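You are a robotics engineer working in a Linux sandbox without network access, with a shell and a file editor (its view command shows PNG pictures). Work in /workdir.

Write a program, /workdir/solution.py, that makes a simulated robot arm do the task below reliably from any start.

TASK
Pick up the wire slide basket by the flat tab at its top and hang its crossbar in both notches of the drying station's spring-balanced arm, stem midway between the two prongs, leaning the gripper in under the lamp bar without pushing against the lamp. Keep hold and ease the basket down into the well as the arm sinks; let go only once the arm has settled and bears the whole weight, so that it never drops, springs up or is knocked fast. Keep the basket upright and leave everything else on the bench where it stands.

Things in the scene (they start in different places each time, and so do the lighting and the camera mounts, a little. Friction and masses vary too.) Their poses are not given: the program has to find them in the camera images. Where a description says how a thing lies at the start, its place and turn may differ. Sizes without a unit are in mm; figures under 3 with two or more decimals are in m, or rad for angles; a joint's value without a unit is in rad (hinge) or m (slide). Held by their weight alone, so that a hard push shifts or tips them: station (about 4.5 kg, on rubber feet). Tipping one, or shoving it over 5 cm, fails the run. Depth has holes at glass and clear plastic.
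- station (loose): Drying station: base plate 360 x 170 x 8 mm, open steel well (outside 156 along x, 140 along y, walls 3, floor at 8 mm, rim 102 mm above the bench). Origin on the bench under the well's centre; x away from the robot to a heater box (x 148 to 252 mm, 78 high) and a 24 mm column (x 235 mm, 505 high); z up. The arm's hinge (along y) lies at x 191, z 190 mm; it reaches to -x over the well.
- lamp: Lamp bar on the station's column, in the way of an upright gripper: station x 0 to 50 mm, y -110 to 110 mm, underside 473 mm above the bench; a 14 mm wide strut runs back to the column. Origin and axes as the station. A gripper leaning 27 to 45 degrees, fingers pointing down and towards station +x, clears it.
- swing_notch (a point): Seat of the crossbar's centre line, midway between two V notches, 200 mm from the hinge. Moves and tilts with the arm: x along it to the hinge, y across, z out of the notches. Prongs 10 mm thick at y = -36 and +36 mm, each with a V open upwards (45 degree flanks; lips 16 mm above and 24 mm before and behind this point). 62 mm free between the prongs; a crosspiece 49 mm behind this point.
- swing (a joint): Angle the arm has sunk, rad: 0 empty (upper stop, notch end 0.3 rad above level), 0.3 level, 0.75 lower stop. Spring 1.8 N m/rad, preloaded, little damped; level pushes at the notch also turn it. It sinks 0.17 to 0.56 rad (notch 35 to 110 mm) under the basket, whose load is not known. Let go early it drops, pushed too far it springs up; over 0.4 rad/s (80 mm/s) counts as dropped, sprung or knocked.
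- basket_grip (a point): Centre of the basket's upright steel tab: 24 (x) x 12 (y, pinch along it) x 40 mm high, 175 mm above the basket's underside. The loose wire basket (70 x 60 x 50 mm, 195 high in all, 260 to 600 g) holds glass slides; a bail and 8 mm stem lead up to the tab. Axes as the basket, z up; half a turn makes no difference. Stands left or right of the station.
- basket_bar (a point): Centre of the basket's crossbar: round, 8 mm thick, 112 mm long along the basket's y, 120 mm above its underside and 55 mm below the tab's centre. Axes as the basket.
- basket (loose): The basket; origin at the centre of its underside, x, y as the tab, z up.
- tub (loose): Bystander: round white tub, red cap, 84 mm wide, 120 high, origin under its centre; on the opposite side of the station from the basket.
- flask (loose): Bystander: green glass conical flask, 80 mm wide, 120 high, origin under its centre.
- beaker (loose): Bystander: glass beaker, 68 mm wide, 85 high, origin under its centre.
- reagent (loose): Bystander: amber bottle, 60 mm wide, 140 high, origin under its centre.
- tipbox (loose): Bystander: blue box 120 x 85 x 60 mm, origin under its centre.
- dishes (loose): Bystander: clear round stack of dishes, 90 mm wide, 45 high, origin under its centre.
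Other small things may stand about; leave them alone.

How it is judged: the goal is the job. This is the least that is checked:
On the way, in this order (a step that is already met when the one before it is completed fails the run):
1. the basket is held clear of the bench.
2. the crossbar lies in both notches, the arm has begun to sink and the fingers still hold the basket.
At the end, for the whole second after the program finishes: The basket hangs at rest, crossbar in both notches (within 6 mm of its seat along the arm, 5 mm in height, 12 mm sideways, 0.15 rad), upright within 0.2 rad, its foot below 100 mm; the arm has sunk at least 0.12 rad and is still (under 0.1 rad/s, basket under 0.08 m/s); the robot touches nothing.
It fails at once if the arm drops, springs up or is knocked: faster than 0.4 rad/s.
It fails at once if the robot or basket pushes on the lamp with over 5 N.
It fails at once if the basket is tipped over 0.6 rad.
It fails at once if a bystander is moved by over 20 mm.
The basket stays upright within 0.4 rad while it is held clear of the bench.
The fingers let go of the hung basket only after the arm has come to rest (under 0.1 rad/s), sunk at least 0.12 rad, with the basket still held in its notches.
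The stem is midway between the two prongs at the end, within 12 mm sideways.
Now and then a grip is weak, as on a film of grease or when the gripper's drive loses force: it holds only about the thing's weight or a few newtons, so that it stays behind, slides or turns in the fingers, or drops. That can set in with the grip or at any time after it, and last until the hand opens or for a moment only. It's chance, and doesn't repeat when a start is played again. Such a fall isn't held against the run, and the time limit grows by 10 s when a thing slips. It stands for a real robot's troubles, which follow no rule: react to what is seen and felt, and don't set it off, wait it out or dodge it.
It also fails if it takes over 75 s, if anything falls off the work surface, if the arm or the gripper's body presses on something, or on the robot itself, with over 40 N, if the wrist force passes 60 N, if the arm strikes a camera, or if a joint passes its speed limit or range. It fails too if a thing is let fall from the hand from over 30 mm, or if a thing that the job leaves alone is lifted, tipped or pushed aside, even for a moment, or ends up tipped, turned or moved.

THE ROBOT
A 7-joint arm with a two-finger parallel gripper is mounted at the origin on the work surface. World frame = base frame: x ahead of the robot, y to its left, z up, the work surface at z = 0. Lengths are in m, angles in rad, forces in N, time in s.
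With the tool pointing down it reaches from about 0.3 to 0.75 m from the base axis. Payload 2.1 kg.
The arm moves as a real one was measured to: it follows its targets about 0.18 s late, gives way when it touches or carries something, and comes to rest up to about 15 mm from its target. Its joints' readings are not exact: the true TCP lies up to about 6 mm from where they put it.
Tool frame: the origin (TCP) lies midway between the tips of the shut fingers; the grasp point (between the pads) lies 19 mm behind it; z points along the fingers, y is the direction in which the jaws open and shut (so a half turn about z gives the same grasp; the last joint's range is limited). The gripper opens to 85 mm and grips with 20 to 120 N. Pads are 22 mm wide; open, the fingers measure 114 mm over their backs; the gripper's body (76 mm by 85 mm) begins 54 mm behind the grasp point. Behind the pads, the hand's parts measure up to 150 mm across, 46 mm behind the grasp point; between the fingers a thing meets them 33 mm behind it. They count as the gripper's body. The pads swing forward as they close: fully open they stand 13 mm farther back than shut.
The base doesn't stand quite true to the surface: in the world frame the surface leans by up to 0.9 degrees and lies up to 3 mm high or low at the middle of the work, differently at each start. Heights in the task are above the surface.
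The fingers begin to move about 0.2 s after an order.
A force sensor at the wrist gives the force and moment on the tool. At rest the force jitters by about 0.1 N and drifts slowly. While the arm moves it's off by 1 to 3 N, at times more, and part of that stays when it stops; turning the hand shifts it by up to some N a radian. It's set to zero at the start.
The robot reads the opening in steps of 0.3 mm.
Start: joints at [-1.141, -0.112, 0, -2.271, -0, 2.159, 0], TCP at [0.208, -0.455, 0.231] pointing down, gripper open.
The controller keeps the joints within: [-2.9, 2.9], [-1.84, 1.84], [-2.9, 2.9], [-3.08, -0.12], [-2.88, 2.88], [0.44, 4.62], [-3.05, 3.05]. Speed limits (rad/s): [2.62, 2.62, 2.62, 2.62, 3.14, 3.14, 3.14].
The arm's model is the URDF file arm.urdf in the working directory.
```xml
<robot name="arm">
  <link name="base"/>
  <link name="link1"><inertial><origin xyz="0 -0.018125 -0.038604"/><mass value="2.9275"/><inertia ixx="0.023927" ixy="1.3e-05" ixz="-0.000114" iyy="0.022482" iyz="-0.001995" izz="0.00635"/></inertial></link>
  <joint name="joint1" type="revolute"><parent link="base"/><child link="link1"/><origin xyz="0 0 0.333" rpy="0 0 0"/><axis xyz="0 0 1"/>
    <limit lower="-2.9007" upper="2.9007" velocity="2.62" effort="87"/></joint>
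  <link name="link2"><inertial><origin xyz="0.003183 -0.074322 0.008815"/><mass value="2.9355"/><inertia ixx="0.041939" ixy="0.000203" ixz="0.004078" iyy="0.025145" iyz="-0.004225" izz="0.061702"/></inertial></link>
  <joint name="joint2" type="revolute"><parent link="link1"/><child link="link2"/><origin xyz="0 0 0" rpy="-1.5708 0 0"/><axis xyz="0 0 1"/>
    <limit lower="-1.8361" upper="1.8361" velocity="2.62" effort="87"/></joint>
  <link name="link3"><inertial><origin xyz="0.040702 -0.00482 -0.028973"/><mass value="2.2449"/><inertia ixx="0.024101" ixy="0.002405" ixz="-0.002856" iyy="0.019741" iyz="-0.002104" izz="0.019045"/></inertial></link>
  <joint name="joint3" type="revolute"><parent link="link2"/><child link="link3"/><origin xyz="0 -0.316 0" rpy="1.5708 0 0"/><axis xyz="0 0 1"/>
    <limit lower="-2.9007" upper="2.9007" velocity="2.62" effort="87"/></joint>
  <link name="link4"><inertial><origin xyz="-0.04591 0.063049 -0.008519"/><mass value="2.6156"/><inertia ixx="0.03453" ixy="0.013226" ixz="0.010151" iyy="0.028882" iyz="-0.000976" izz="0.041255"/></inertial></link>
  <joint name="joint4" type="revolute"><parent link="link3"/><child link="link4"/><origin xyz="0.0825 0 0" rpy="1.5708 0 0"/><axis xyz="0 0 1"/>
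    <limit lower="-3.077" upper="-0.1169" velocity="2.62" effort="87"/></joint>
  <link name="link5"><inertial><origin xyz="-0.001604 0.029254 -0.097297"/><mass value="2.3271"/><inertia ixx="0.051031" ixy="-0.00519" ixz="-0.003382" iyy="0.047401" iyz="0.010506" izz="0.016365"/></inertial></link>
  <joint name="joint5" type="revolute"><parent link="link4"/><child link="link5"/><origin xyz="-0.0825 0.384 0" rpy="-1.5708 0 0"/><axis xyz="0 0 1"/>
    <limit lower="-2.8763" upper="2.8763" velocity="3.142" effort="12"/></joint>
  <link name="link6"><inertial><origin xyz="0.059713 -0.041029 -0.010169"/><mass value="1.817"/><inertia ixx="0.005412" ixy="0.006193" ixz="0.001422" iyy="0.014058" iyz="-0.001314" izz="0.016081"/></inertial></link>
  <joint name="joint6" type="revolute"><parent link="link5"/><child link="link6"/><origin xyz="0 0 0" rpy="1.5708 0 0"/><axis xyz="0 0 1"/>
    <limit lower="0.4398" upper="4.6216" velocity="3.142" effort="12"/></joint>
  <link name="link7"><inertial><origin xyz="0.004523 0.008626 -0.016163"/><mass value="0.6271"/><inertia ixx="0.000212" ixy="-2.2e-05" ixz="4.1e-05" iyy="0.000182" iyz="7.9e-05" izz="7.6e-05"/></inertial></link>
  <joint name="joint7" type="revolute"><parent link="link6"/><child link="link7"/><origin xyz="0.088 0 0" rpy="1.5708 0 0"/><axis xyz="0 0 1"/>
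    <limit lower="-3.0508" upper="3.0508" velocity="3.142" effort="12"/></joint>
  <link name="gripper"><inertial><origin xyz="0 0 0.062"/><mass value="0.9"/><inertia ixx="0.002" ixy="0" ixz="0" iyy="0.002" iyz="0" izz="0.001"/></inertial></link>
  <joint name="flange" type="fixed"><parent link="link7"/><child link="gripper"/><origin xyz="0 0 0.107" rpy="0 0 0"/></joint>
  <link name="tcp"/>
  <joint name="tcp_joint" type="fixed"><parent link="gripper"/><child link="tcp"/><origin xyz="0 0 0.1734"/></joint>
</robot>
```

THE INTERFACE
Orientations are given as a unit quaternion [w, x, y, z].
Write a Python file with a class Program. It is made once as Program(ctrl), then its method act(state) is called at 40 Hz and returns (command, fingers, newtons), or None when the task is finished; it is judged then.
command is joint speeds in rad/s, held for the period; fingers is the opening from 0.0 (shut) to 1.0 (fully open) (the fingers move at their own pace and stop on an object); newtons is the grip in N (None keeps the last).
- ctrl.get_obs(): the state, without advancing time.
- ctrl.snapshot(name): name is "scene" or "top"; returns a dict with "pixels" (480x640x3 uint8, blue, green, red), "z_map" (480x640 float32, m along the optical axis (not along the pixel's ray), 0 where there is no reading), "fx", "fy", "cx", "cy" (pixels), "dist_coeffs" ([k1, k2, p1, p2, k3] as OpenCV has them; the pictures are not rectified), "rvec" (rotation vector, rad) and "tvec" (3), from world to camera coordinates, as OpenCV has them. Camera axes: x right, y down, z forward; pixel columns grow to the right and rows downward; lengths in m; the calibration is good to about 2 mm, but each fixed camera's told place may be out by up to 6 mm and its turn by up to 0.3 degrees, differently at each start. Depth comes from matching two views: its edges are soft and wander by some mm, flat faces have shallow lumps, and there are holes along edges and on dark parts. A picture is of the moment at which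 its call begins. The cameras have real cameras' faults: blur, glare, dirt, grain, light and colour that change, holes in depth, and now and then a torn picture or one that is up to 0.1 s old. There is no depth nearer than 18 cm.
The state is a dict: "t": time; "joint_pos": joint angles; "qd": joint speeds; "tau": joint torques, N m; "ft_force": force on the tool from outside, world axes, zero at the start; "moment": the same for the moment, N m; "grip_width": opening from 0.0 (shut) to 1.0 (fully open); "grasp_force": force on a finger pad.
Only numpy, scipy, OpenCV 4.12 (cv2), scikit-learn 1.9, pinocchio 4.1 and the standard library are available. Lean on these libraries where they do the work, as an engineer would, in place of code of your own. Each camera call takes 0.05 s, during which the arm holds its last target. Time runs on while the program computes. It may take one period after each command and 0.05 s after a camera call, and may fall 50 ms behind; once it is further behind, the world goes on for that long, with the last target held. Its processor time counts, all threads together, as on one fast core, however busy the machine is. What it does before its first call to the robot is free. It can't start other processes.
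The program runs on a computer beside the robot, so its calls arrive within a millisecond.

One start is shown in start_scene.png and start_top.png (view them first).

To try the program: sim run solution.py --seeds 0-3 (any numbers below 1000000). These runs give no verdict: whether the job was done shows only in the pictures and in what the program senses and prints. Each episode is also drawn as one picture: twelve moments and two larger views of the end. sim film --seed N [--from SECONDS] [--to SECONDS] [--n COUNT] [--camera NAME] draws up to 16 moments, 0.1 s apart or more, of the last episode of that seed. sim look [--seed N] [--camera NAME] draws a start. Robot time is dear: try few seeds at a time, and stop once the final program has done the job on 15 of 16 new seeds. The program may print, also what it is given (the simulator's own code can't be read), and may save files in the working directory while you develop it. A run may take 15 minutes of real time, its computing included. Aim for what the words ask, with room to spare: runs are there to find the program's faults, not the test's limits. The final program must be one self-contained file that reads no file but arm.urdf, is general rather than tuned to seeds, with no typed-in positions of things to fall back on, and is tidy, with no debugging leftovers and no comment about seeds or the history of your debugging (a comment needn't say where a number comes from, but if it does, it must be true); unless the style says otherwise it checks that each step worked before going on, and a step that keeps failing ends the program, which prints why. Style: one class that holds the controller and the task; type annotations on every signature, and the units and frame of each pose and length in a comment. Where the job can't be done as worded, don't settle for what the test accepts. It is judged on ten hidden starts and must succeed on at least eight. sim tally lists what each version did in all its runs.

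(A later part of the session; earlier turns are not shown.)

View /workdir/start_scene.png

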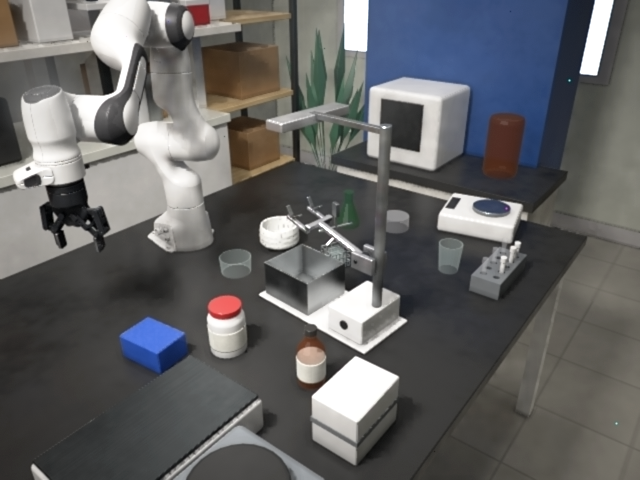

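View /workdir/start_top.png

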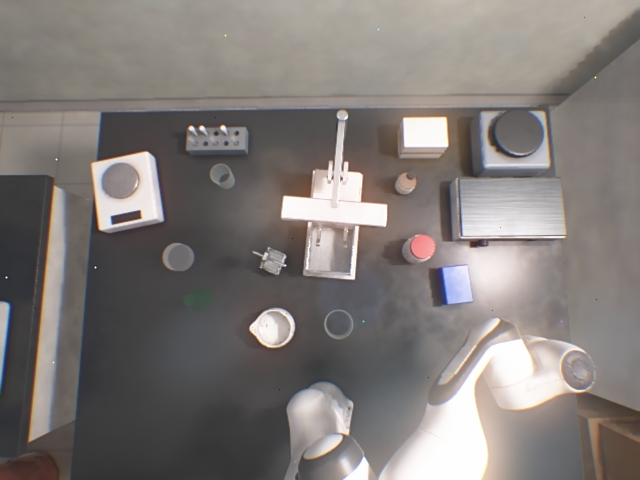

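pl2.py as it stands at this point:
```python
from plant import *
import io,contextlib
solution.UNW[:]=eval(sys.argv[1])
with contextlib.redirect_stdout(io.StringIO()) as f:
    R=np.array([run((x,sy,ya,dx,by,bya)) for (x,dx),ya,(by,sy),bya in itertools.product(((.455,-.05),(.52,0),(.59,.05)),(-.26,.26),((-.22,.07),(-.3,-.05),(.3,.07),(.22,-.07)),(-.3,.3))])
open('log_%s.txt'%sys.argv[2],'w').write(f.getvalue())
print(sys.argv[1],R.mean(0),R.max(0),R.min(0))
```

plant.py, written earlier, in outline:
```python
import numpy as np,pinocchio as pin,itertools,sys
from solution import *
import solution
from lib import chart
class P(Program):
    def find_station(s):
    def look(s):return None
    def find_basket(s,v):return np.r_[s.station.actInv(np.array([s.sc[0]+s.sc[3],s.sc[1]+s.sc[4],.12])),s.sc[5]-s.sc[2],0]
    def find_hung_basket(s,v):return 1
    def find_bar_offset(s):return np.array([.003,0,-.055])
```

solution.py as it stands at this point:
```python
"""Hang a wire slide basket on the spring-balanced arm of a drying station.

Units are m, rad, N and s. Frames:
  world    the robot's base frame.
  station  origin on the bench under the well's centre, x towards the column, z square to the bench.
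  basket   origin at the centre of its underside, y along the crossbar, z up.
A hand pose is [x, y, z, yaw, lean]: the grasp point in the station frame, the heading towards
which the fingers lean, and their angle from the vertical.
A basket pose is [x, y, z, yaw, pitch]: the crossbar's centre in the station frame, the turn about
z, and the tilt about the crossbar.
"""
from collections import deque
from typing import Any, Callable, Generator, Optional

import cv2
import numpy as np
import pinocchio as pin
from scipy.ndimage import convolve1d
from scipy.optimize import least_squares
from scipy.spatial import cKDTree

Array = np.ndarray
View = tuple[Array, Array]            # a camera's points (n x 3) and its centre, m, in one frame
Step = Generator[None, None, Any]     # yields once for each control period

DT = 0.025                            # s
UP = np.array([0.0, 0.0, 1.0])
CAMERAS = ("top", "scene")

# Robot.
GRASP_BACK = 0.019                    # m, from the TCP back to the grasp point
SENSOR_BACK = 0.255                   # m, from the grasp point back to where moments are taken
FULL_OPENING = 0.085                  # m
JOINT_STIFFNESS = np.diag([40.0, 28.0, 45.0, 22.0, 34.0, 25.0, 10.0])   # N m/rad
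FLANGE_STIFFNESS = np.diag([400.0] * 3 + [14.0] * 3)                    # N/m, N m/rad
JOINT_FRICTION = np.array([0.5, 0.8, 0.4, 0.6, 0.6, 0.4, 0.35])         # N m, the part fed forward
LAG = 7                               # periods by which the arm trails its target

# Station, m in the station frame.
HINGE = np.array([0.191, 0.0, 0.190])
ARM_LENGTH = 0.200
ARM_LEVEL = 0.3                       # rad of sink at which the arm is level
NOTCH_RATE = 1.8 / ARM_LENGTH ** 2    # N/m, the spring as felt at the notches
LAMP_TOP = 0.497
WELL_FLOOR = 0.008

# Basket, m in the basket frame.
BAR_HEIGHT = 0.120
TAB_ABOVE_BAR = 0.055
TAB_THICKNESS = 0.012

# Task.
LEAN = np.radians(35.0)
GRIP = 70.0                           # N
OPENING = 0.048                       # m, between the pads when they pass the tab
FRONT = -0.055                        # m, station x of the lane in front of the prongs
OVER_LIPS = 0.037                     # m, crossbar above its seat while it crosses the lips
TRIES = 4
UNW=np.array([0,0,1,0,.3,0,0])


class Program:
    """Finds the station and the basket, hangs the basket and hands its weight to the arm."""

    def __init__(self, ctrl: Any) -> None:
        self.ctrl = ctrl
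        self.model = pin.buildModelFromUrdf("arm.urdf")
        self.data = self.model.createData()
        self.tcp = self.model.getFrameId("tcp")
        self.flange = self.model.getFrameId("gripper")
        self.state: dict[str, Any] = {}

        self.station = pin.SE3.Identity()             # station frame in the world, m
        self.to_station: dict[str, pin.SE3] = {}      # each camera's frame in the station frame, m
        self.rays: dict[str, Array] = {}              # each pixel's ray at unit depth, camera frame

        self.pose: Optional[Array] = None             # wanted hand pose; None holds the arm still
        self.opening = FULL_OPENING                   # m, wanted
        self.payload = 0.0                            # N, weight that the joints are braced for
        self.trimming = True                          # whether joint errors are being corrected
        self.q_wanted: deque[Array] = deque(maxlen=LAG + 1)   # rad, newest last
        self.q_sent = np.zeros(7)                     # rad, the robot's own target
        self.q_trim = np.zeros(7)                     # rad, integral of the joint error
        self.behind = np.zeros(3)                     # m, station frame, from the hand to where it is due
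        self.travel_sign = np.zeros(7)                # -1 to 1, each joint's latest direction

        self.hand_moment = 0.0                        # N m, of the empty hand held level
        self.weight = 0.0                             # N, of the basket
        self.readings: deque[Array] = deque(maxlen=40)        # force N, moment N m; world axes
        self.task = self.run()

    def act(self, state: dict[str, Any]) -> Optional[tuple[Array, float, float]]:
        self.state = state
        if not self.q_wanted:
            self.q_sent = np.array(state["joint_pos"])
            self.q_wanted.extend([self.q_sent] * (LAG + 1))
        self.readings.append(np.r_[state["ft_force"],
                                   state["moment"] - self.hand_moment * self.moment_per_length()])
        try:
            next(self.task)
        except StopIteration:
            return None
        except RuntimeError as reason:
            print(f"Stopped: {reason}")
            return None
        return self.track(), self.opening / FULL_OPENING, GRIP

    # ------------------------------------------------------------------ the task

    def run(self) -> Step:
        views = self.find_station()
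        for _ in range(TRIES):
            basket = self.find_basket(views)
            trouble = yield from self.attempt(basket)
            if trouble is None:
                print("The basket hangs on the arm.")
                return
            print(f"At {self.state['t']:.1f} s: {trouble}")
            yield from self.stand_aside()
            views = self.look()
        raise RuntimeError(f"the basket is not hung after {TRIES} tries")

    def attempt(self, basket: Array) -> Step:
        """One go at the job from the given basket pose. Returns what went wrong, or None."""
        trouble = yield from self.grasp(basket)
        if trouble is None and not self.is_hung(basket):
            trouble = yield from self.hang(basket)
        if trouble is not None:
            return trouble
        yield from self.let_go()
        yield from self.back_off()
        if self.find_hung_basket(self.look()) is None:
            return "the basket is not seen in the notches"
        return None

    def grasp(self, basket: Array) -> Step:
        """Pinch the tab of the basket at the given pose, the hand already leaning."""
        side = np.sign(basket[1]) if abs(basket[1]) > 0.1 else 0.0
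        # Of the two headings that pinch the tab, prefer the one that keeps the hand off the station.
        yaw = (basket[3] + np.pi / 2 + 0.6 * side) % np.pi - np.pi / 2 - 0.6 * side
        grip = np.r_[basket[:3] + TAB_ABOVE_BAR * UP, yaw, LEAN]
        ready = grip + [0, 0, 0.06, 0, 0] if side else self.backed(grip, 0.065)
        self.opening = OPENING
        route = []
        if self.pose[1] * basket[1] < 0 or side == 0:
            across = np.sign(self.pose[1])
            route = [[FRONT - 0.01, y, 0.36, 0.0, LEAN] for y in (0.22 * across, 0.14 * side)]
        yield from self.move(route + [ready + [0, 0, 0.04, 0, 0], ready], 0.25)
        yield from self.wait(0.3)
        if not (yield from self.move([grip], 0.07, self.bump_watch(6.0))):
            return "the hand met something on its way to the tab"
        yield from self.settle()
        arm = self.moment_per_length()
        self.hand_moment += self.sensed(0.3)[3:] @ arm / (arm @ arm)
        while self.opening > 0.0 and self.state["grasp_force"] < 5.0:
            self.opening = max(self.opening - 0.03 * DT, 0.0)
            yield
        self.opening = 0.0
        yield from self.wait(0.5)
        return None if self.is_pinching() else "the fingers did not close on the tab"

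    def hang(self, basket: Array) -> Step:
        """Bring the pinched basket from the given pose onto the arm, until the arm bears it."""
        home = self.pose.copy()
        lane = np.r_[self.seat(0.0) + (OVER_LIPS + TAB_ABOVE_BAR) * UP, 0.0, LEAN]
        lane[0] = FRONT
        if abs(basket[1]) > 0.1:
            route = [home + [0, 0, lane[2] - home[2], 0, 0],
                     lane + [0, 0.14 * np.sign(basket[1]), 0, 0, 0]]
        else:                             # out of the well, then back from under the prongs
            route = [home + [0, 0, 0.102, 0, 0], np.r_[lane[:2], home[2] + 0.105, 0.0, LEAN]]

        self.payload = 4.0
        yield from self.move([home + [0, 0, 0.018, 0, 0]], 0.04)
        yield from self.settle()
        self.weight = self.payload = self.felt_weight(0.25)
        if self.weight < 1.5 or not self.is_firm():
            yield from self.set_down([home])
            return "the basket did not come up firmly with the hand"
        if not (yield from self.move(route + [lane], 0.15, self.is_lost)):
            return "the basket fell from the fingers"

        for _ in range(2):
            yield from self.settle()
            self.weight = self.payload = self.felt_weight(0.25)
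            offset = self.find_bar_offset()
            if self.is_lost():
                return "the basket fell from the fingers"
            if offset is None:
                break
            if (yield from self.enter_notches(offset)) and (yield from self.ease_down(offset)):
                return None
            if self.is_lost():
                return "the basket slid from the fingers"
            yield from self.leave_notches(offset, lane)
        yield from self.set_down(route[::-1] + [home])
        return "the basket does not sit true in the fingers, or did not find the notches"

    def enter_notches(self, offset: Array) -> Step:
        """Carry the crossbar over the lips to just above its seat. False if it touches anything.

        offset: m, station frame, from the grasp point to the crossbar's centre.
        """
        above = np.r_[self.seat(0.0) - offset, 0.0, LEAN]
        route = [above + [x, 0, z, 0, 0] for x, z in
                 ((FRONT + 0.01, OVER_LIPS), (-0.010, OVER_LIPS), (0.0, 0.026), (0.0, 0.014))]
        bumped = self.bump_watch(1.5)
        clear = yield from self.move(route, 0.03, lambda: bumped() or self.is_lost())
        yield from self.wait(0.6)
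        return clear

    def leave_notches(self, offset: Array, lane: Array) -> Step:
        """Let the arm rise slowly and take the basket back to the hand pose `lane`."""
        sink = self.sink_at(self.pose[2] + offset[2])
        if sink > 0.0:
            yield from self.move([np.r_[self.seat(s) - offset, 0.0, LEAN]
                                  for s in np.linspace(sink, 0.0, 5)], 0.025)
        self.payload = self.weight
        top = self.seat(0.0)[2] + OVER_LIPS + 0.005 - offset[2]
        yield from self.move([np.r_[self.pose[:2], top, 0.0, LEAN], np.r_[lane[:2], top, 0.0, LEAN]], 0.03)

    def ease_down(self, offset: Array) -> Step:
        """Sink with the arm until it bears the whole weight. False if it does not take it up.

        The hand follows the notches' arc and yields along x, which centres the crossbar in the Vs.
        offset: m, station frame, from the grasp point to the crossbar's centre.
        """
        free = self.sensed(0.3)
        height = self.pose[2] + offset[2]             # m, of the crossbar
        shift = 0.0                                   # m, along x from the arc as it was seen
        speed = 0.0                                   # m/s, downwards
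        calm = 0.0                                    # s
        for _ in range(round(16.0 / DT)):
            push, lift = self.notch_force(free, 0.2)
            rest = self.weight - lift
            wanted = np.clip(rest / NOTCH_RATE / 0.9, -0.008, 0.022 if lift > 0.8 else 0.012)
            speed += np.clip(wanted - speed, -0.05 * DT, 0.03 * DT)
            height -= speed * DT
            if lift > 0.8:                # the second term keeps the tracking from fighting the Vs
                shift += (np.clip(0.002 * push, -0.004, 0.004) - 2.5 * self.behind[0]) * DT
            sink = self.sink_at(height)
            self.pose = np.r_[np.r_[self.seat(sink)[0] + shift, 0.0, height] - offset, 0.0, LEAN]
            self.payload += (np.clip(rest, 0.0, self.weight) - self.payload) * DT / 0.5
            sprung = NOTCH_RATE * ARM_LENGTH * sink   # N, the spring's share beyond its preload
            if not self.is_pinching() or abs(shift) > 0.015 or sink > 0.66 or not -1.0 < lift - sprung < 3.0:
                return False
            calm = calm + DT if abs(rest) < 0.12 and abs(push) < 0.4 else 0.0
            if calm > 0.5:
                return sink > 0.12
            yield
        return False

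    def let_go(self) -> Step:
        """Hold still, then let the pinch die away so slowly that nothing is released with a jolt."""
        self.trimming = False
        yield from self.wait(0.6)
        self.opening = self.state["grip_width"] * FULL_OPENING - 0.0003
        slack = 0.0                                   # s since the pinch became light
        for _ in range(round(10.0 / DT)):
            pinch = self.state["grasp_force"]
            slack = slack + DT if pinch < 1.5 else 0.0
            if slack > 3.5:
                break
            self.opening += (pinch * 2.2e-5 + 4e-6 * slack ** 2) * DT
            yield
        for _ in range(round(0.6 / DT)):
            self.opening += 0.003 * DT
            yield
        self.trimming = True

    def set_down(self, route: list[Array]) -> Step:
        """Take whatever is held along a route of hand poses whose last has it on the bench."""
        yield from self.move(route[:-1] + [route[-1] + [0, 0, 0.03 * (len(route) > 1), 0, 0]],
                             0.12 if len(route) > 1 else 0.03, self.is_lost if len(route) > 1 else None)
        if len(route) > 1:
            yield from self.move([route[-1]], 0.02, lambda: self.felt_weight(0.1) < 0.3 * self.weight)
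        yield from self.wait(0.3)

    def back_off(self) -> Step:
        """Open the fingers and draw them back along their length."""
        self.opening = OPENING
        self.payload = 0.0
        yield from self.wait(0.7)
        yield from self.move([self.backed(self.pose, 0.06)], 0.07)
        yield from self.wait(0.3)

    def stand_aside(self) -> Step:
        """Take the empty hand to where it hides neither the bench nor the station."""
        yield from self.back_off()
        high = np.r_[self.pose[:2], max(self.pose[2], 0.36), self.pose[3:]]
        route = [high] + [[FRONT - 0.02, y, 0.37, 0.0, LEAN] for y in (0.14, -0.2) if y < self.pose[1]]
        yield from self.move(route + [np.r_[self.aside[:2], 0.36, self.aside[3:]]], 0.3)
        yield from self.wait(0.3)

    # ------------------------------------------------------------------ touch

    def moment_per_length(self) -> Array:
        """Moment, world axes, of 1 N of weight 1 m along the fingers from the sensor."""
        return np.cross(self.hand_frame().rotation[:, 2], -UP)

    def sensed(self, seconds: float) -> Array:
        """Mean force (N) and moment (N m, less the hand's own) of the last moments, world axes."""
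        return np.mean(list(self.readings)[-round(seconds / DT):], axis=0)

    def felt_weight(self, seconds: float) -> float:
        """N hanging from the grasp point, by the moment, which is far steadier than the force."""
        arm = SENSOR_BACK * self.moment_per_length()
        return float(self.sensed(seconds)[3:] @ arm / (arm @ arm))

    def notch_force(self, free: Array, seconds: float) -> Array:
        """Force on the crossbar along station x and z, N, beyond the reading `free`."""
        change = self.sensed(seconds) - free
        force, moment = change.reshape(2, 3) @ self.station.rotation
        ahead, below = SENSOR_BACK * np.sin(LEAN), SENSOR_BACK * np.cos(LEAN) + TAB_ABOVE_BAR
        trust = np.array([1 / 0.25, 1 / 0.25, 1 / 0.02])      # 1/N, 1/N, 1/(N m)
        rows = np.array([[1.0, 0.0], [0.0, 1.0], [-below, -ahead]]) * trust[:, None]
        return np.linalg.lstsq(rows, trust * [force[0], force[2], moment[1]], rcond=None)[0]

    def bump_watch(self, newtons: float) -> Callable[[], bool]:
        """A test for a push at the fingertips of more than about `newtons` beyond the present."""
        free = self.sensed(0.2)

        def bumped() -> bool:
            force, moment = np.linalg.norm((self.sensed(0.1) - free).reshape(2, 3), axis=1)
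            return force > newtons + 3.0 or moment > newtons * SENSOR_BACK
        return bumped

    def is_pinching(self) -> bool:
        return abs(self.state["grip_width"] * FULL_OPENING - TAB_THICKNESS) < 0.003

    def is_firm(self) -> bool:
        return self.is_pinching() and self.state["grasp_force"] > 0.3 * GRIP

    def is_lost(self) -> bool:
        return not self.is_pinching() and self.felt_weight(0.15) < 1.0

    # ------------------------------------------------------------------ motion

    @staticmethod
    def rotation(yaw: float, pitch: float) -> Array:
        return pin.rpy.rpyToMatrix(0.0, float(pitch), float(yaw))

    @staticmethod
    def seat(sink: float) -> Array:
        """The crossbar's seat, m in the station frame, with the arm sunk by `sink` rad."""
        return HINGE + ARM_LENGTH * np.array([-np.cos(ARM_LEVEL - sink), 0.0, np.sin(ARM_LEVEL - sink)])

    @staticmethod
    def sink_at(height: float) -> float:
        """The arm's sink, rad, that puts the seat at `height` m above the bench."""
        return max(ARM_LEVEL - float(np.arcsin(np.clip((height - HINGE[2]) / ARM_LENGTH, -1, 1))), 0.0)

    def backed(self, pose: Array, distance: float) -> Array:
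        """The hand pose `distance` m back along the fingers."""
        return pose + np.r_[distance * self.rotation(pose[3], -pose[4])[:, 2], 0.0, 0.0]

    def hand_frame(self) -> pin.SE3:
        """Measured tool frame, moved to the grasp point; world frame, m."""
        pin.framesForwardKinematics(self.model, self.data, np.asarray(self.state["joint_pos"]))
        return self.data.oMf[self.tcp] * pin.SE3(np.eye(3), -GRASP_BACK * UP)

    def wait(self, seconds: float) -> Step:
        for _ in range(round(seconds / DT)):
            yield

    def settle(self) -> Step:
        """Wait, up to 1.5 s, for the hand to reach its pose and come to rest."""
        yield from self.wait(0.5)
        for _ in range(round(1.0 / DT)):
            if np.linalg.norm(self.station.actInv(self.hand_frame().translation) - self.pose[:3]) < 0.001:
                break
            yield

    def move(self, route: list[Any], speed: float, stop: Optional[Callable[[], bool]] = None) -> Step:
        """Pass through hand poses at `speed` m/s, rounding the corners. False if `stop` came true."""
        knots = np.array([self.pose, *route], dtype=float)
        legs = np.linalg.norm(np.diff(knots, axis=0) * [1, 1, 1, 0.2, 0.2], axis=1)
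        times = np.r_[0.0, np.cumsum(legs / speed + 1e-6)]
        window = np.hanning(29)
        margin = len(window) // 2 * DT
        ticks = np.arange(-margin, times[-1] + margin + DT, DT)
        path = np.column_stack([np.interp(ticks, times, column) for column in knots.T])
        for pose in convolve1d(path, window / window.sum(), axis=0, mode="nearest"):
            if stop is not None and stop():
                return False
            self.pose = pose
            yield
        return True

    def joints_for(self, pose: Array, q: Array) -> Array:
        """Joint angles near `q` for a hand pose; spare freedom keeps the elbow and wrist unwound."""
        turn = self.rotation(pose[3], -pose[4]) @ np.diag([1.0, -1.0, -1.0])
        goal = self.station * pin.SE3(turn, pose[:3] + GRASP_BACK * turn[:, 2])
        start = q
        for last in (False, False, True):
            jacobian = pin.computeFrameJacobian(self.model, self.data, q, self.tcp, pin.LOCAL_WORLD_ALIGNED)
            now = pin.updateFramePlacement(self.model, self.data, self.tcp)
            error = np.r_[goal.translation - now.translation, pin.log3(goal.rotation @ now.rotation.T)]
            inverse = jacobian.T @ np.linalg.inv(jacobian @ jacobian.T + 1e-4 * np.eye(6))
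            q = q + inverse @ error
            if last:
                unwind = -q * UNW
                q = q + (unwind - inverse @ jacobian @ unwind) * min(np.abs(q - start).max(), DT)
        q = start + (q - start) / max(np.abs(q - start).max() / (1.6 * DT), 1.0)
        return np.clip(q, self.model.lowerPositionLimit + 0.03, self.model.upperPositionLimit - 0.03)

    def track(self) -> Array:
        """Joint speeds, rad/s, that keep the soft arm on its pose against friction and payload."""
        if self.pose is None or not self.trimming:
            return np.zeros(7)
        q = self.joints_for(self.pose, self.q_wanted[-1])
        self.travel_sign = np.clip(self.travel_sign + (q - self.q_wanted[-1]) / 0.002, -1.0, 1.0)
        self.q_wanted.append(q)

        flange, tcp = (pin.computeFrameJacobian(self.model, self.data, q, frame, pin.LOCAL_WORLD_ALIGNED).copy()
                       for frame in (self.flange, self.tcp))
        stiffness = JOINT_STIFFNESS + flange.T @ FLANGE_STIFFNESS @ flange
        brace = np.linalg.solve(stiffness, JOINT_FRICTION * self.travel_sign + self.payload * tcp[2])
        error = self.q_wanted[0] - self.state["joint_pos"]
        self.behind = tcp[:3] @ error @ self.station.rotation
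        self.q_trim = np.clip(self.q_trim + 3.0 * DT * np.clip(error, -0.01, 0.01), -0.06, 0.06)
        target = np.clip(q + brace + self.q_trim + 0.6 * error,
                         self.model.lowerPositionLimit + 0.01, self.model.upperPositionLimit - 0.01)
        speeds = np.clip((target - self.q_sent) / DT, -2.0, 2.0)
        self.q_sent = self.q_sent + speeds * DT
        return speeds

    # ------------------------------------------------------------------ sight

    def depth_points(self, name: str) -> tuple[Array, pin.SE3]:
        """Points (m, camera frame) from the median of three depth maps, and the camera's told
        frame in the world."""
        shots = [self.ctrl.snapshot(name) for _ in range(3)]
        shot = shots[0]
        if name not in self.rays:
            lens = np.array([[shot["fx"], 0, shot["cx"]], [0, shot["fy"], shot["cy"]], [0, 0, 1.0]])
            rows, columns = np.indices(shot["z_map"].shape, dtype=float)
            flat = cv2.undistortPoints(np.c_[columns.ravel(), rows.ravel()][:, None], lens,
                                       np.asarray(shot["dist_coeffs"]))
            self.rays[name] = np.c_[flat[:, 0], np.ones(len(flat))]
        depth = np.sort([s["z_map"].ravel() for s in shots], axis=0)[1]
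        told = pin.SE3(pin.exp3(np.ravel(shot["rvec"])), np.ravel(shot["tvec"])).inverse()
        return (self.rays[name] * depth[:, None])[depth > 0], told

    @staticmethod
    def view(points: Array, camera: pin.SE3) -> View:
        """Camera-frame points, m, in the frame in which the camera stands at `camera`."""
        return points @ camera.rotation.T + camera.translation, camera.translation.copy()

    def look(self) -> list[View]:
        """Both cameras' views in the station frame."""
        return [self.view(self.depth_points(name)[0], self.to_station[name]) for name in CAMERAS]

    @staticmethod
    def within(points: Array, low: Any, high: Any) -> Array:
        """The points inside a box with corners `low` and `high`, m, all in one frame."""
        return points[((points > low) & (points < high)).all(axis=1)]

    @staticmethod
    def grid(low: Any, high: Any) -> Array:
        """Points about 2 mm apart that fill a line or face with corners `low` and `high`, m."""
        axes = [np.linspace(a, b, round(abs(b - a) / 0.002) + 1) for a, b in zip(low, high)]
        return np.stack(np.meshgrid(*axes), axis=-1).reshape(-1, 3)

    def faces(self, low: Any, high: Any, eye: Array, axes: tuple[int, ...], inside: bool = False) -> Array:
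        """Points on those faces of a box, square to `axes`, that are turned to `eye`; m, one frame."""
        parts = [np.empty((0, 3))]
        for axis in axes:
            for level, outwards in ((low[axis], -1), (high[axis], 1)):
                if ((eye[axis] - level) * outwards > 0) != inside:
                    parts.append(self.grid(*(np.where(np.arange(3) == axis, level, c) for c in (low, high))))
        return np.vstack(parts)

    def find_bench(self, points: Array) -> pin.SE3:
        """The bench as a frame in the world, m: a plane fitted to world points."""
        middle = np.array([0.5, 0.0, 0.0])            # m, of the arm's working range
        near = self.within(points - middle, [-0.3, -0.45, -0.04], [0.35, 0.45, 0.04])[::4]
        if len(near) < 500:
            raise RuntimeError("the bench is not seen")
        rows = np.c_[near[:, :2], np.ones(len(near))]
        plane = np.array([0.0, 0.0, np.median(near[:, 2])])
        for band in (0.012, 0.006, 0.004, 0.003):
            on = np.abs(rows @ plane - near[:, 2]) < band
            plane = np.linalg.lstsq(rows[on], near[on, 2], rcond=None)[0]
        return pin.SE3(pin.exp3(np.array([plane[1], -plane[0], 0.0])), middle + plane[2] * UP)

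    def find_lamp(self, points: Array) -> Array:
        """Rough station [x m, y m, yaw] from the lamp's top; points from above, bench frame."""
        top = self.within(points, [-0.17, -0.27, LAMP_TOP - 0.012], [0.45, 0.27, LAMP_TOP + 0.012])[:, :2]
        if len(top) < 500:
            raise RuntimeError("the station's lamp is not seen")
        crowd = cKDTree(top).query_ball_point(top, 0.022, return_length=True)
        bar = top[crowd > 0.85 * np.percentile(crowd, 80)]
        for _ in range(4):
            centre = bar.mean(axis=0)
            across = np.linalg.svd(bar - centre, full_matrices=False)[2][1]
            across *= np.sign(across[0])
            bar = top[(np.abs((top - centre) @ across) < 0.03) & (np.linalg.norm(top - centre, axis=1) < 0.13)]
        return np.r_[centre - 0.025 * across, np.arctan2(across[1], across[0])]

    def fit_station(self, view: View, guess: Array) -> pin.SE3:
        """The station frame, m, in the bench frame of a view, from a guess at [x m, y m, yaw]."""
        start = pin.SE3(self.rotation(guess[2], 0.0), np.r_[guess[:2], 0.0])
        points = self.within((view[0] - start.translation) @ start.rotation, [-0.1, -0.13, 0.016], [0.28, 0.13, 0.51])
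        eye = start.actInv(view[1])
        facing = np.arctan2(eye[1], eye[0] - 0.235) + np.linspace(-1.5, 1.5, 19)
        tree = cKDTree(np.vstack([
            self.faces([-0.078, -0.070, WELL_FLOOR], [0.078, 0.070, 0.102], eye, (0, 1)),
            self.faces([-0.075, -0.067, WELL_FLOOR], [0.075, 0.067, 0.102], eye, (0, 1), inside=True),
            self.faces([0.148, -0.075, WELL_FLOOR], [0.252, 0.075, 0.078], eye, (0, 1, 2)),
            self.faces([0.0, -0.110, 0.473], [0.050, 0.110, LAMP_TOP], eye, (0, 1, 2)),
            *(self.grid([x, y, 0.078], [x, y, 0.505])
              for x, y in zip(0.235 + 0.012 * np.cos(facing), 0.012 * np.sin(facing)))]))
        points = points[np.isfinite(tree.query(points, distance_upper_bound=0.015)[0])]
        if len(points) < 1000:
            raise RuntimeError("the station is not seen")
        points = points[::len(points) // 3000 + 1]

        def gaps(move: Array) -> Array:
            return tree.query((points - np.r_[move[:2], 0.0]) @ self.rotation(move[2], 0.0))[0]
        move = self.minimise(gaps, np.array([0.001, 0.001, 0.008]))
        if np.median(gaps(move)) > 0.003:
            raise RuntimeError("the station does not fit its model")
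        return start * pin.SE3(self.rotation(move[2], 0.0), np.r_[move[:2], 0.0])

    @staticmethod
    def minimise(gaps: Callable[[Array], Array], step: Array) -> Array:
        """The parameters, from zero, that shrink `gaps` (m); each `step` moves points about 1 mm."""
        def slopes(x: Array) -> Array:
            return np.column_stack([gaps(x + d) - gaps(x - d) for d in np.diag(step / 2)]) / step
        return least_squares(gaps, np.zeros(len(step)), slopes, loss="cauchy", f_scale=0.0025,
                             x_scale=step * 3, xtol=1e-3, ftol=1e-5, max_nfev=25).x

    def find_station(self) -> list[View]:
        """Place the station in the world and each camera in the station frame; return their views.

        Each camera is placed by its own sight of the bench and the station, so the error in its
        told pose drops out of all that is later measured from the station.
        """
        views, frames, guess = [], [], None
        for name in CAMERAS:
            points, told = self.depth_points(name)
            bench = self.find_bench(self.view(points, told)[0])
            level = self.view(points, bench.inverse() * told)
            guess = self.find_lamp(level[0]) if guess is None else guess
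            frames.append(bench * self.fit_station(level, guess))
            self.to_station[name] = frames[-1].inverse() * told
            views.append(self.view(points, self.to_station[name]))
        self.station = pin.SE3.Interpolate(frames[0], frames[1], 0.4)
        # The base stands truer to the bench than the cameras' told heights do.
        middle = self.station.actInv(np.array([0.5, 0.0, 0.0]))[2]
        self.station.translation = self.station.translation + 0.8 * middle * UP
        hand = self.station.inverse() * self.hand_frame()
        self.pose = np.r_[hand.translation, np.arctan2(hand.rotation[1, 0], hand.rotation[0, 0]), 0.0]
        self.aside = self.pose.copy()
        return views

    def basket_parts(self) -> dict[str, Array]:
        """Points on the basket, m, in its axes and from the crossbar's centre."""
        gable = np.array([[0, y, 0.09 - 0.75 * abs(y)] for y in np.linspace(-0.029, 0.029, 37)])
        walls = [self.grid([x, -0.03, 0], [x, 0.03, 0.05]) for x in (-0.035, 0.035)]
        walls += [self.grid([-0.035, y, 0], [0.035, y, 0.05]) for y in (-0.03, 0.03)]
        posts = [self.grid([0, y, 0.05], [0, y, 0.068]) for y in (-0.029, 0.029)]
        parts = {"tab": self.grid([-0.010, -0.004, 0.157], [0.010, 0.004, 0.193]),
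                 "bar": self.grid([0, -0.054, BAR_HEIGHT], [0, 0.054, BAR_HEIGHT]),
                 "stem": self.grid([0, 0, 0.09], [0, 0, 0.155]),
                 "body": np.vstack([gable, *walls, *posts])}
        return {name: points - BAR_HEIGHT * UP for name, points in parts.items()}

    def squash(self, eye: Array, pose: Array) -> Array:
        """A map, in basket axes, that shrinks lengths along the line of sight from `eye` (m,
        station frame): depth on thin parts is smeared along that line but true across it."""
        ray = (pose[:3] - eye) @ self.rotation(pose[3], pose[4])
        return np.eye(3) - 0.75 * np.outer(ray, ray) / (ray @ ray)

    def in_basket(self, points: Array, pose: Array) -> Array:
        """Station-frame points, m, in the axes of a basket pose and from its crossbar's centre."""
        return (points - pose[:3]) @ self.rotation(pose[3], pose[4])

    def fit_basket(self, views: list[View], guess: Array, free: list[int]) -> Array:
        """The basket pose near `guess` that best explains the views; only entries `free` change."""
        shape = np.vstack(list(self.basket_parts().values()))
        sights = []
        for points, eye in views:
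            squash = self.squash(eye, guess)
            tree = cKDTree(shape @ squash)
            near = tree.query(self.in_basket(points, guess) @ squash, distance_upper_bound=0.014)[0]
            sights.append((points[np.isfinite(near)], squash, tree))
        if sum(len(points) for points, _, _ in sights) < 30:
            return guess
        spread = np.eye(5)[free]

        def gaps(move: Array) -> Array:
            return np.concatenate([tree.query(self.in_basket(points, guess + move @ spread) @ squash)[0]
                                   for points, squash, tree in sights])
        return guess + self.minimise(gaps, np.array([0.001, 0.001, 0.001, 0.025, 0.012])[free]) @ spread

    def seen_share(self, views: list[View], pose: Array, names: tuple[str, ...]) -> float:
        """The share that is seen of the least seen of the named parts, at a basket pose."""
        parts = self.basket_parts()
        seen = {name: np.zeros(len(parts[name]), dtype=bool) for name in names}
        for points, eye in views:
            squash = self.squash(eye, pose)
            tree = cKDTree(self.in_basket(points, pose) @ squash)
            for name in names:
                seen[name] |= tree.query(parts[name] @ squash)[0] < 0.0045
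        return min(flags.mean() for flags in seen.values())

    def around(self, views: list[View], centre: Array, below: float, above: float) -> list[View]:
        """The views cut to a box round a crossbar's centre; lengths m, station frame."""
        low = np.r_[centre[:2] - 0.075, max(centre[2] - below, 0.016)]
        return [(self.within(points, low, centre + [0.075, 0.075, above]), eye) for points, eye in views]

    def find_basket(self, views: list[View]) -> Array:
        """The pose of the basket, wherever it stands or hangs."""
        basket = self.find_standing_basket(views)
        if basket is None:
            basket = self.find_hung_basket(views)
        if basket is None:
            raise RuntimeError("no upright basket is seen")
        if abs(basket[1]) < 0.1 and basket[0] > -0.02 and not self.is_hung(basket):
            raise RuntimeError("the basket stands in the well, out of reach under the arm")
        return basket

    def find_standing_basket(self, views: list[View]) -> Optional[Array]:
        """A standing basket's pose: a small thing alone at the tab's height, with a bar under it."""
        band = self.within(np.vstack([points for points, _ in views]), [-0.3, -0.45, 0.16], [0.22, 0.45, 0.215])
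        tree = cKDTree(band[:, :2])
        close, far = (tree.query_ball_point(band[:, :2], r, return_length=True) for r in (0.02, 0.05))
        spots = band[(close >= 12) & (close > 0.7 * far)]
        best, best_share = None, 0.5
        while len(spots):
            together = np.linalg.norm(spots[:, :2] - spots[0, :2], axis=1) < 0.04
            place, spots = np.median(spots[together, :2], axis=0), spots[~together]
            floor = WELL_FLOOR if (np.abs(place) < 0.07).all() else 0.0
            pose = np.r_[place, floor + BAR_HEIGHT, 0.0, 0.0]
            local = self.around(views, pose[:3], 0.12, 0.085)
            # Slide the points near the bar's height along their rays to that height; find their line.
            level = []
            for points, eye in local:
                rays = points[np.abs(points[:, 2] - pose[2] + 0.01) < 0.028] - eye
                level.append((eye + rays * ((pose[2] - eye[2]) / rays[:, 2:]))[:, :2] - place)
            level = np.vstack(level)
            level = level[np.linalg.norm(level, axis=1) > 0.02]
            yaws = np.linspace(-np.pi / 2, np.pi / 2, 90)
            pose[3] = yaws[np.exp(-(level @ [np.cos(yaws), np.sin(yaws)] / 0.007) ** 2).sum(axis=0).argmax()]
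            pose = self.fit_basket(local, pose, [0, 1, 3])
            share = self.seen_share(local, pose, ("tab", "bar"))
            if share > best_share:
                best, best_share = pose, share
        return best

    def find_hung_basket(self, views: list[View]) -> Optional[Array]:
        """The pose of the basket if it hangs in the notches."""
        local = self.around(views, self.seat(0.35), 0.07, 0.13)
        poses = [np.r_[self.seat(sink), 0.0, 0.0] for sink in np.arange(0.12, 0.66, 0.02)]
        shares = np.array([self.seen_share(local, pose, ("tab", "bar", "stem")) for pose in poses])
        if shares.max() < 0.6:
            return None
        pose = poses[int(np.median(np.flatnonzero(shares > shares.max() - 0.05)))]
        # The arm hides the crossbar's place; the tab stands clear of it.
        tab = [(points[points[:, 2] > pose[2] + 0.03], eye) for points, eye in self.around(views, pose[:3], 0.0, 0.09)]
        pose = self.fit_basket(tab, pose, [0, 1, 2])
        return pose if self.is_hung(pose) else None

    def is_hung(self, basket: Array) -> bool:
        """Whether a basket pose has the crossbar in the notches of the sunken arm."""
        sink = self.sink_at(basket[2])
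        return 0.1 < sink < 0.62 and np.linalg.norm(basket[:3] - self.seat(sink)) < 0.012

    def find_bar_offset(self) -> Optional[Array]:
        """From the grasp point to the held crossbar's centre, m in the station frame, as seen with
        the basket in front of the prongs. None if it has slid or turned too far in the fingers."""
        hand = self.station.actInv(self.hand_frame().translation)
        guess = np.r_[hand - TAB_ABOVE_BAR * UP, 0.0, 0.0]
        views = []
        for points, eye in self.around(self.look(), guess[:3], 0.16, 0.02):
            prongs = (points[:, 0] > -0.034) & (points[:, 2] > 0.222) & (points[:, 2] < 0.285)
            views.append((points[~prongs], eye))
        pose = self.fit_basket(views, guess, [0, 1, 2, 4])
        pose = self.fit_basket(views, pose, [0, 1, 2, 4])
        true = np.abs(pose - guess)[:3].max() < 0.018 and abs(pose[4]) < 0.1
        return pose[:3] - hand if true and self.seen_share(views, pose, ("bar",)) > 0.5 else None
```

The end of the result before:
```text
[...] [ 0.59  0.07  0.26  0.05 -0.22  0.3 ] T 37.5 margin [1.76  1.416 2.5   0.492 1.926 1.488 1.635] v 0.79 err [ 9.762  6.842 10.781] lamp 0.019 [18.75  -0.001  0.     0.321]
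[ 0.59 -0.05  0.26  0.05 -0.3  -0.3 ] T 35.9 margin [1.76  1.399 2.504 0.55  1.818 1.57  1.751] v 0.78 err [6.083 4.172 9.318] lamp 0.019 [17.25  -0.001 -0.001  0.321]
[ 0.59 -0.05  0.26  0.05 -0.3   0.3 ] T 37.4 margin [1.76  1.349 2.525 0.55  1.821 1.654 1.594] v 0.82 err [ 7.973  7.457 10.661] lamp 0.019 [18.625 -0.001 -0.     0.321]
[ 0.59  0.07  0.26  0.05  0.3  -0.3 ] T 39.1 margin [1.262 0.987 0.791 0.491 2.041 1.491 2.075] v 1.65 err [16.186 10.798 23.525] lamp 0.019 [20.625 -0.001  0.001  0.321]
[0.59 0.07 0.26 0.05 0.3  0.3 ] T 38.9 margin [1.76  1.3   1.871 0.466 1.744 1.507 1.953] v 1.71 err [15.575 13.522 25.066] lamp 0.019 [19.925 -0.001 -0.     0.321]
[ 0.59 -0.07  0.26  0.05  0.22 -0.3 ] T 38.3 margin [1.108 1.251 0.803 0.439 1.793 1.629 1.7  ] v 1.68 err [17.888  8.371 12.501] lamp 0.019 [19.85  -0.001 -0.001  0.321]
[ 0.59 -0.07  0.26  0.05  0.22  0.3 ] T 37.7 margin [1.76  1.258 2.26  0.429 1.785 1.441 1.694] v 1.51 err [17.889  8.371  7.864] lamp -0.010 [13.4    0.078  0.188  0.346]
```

```bash
cd /workdir; python - <<'E'
s=open('solution.py').read()
s=s.replace("\nUNW=np.array([0,0,1,0,.3,0,0])","")
a=s.index("        knots = np.array([self.pose, *route]");b=s.index("        window = np.hanning")
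s=s[:a]+'''        knots, times, q = [self.pose], [0.0], self.q_wanted[-1]
        for goal in np.array(route, dtype=float):
            length = np.linalg.norm((goal - knots[-1]) * [1, 1, 1, 0.2, 0.2])
            count = int(length / 0.008) + 1
            for pose in np.linspace(knots[-1], goal, count + 1)[1:]:
                before, q = q, self.joints_for(pose, q)
                knots.append(pose)
                times.append(times[-1] + max(length / count / speed, np.abs(q - before).max() / 0.9, 1e-6))
'''+s[b:]
s=s.replace("for column in knots.T]","for column in np.transpose(knots)]")
s=s.replace('''at `speed` m/s, rounding the corners. False if `stop` came true."""''','''at `speed` m/s, or slower where a joint would race, rounding the
        corners. False if `stop` came true."""''')
a=s.index("        start = q\n        for last");b=s.index("    def track")
s=s[:a]+'''        for first in (True, False, False):
            jacobian = pin.computeFrameJacobian(self.model, self.data, q, self.tcp, pin.LOCAL_WORLD_ALIGNED)
            now = pin.updateFramePlacement(self.model, self.data, self.tcp)
            error = np.r_[goal.translation - now.translation, pin.log3(goal.rotation @ now.rotation.T)]
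            inverse = jacobian.T @ np.linalg.inv(jacobian @ jacobian.T + 1e-4 * np.eye(6))
            step = inverse @ error
            if first:
                unwind = -q * [0, 0, 2.5, 0, 0.3, 0, 0] * min(np.abs(step).max(), 0.1)
                step += unwind - inverse @ jacobian @ unwind
            q = q + step
        return np.clip(q, self.model.lowerPositionLimit + 0.03, self.model.upperPositionLimit - 0.03)

'''+s[b:]
s=s.replace("-2.0, 2.0)","-1.8, 1.8)")
s=s.replace("lane + [0, 0.14 * np.sign(basket[1]), 0, 0, 0]]","lane + [0, 0.75 * basket[1], 0.012, 0, 0]]")
open('solution.py','w').write(s)
E
sed -i '/UNW/d' pl2.py; export OMP_NUM_THREADS=1 OPENBLAS_NUM_THREADS=1; python pl2.py x b & python -c "
from plant import *
run((.47,0,.04,.02,-.228,-.1),plot=True)"; wait;  grep -v hangs log_b.txt | cut -c1-190 | tail -16
```

View /workdir/pics/a.png

```text
The basket hangs on the arm.
[ 0.47   0.     0.04   0.02  -0.228 -0.1  ] T 36.8 margin [1.76  0.929 2.584 0.084 1.526 1.375 1.496] v 0.98 err [8.988 8.197 9.225] lamp 0.019 [18.3   -0.001  0.     0.323]
x [38.255  0.951 11.709  0.018 17.667] [41.625  1.356 17.776  0.019 26.273] [35.5    0.608  7.887 -0.008 11.213]
[ 0.59  0.07 -0.26  0.05 -0.22 -0.3 ] T 38.3 margin [1.76  1.29  2.466 0.425 1.767 1.464 1.681] v 0.61 err [10.606  7.423 10.557] lamp -0.008 [12.75   0.078 -0.187  0.348]
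[ 0.59  0.07 -0.26  0.05 -0.22  0.3 ] T 37.7 margin [1.76  1.267 2.315 0.423 1.761 1.707 1.614] v 0.90 err [10.427  6.846 11.062] lamp 0.019 [18.875 -0.001  0.001  0.321]
[ 0.59 -0.05 -0.26  0.05 -0.3  -0.3 ] T 36.2 margin [1.76  1.376 2.447 0.475 1.859 1.538 1.985] v 0.66 err [9.886 6.069 9.341] lamp 0.019 [16.725 -0.001  0.     0.321]
[ 0.59 -0.05 -0.26  0.05 -0.3   0.3 ] T 36.9 margin [1.76  1.355 2.4   0.474 1.856 1.539 1.569] v 0.84 err [10.573  6.69  10.872] lamp 0.019 [18.1   -0.001  0.     0.321]
[ 0.59  0.07 -0.26  0.05  0.3  -0.3 ] T 39.7 margin [1.76  1.193 2.112 0.38  1.799 1.692 1.443] v 0.98 err [ 9.648  9.832 11.327] lamp 0.019 [20.975 -0.001  0.     0.322]
[ 0.59  0.07 -0.26  0.05  0.3   0.3 ] T 39.8 margin [1.76  1.193 2.11  0.38  1.8   1.691 1.704] v 0.93 err [ 6.396  9.832 12.237] lamp 0.019 [21.35  -0.001  0.     0.322]
[ 0.59 -0.07 -0.26  0.05  0.22 -0.3 ] T 38.1 margin [1.76  1.334 2.227 0.478 1.757 1.5   1.539] v 0.99 err [9.328 7.746 9.886] lamp 0.019 [19.15  -0.001  0.     0.321]
[ 0.59 -0.07 -0.26  0.05  0.22  0.3 ] T 37.8 margin [1.76  1.334 2.289 0.477 1.976 1.439 2.12 ] v 0.95 err [ 7.15   7.746 10.302] lamp 0.019 [19.175 -0.001  0.     0.321]
[ 0.59  0.07  0.26  0.05 -0.22 -0.3 ] T 37.9 margin [1.76  1.435 2.59  0.479 1.975 1.464 2.119] v 0.96 err [ 8.446  7.423 10.557] lamp 0.019 [19.25  -0.001 -0.     0.321]
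[ 0.59  0.07  0.26  0.05 -0.22  0.3 ] T 37.3 margin [1.76  1.43  2.632 0.48  1.892 1.499 1.614] v 0.81 err [10.526  6.846 11.062] lamp 0.019 [18.775 -0.001 -0.     0.321]
[ 0.59 -0.05  0.26  0.05 -0.3  -0.3 ] T 36.2 margin [1.76  1.402 2.638 0.543 1.801 1.575 1.741] v 1.01 err [6.292 4.178 9.341] lamp 0.019 [17.425 -0.001 -0.001  0.322]
[ 0.59 -0.05  0.26  0.05 -0.3   0.3 ] T 36.9 margin [1.76  1.355 2.658 0.543 1.801 1.66  1.569] v 0.84 err [ 8.9    7.169 10.872] lamp 0.019 [18.175 -0.001 -0.001  0.322]
[ 0.59  0.07  0.26  0.05  0.3  -0.3 ] T 41.0 margin [1.76  1.318 2.237 0.47  1.927 1.513 1.465] v 0.97 err [14.709  7.868 10.372] lamp 0.019 [22.15  -0.001 -0.     0.321]
[0.59 0.07 0.26 0.05 0.3  0.3 ] T 40.4 margin [1.76  1.327 2.295 0.471 1.931 1.511 2.086] v 1.03 err [15.547  7.228  9.607] lamp 0.019 [21.35  -0.001 -0.     0.321]
[ 0.59 -0.07  0.26  0.05  0.22 -0.3 ] T 39.6 margin [1.76  1.263 2.258 0.421 1.768 1.707 1.549] v 0.95 err [17.772  8.728 10.98 ] lamp 0.019 [20.925 -0.001 -0.001  0.32 ]
[ 0.59 -0.07  0.26  0.05  0.22  0.3 ] T 37.7 margin [1.76  1.275 2.481 0.426 1.775 1.438 1.686] v 1.05 err [17.776  8.728  9.165] lamp -0.008 [13.05   0.081  0.19   0.349]
```

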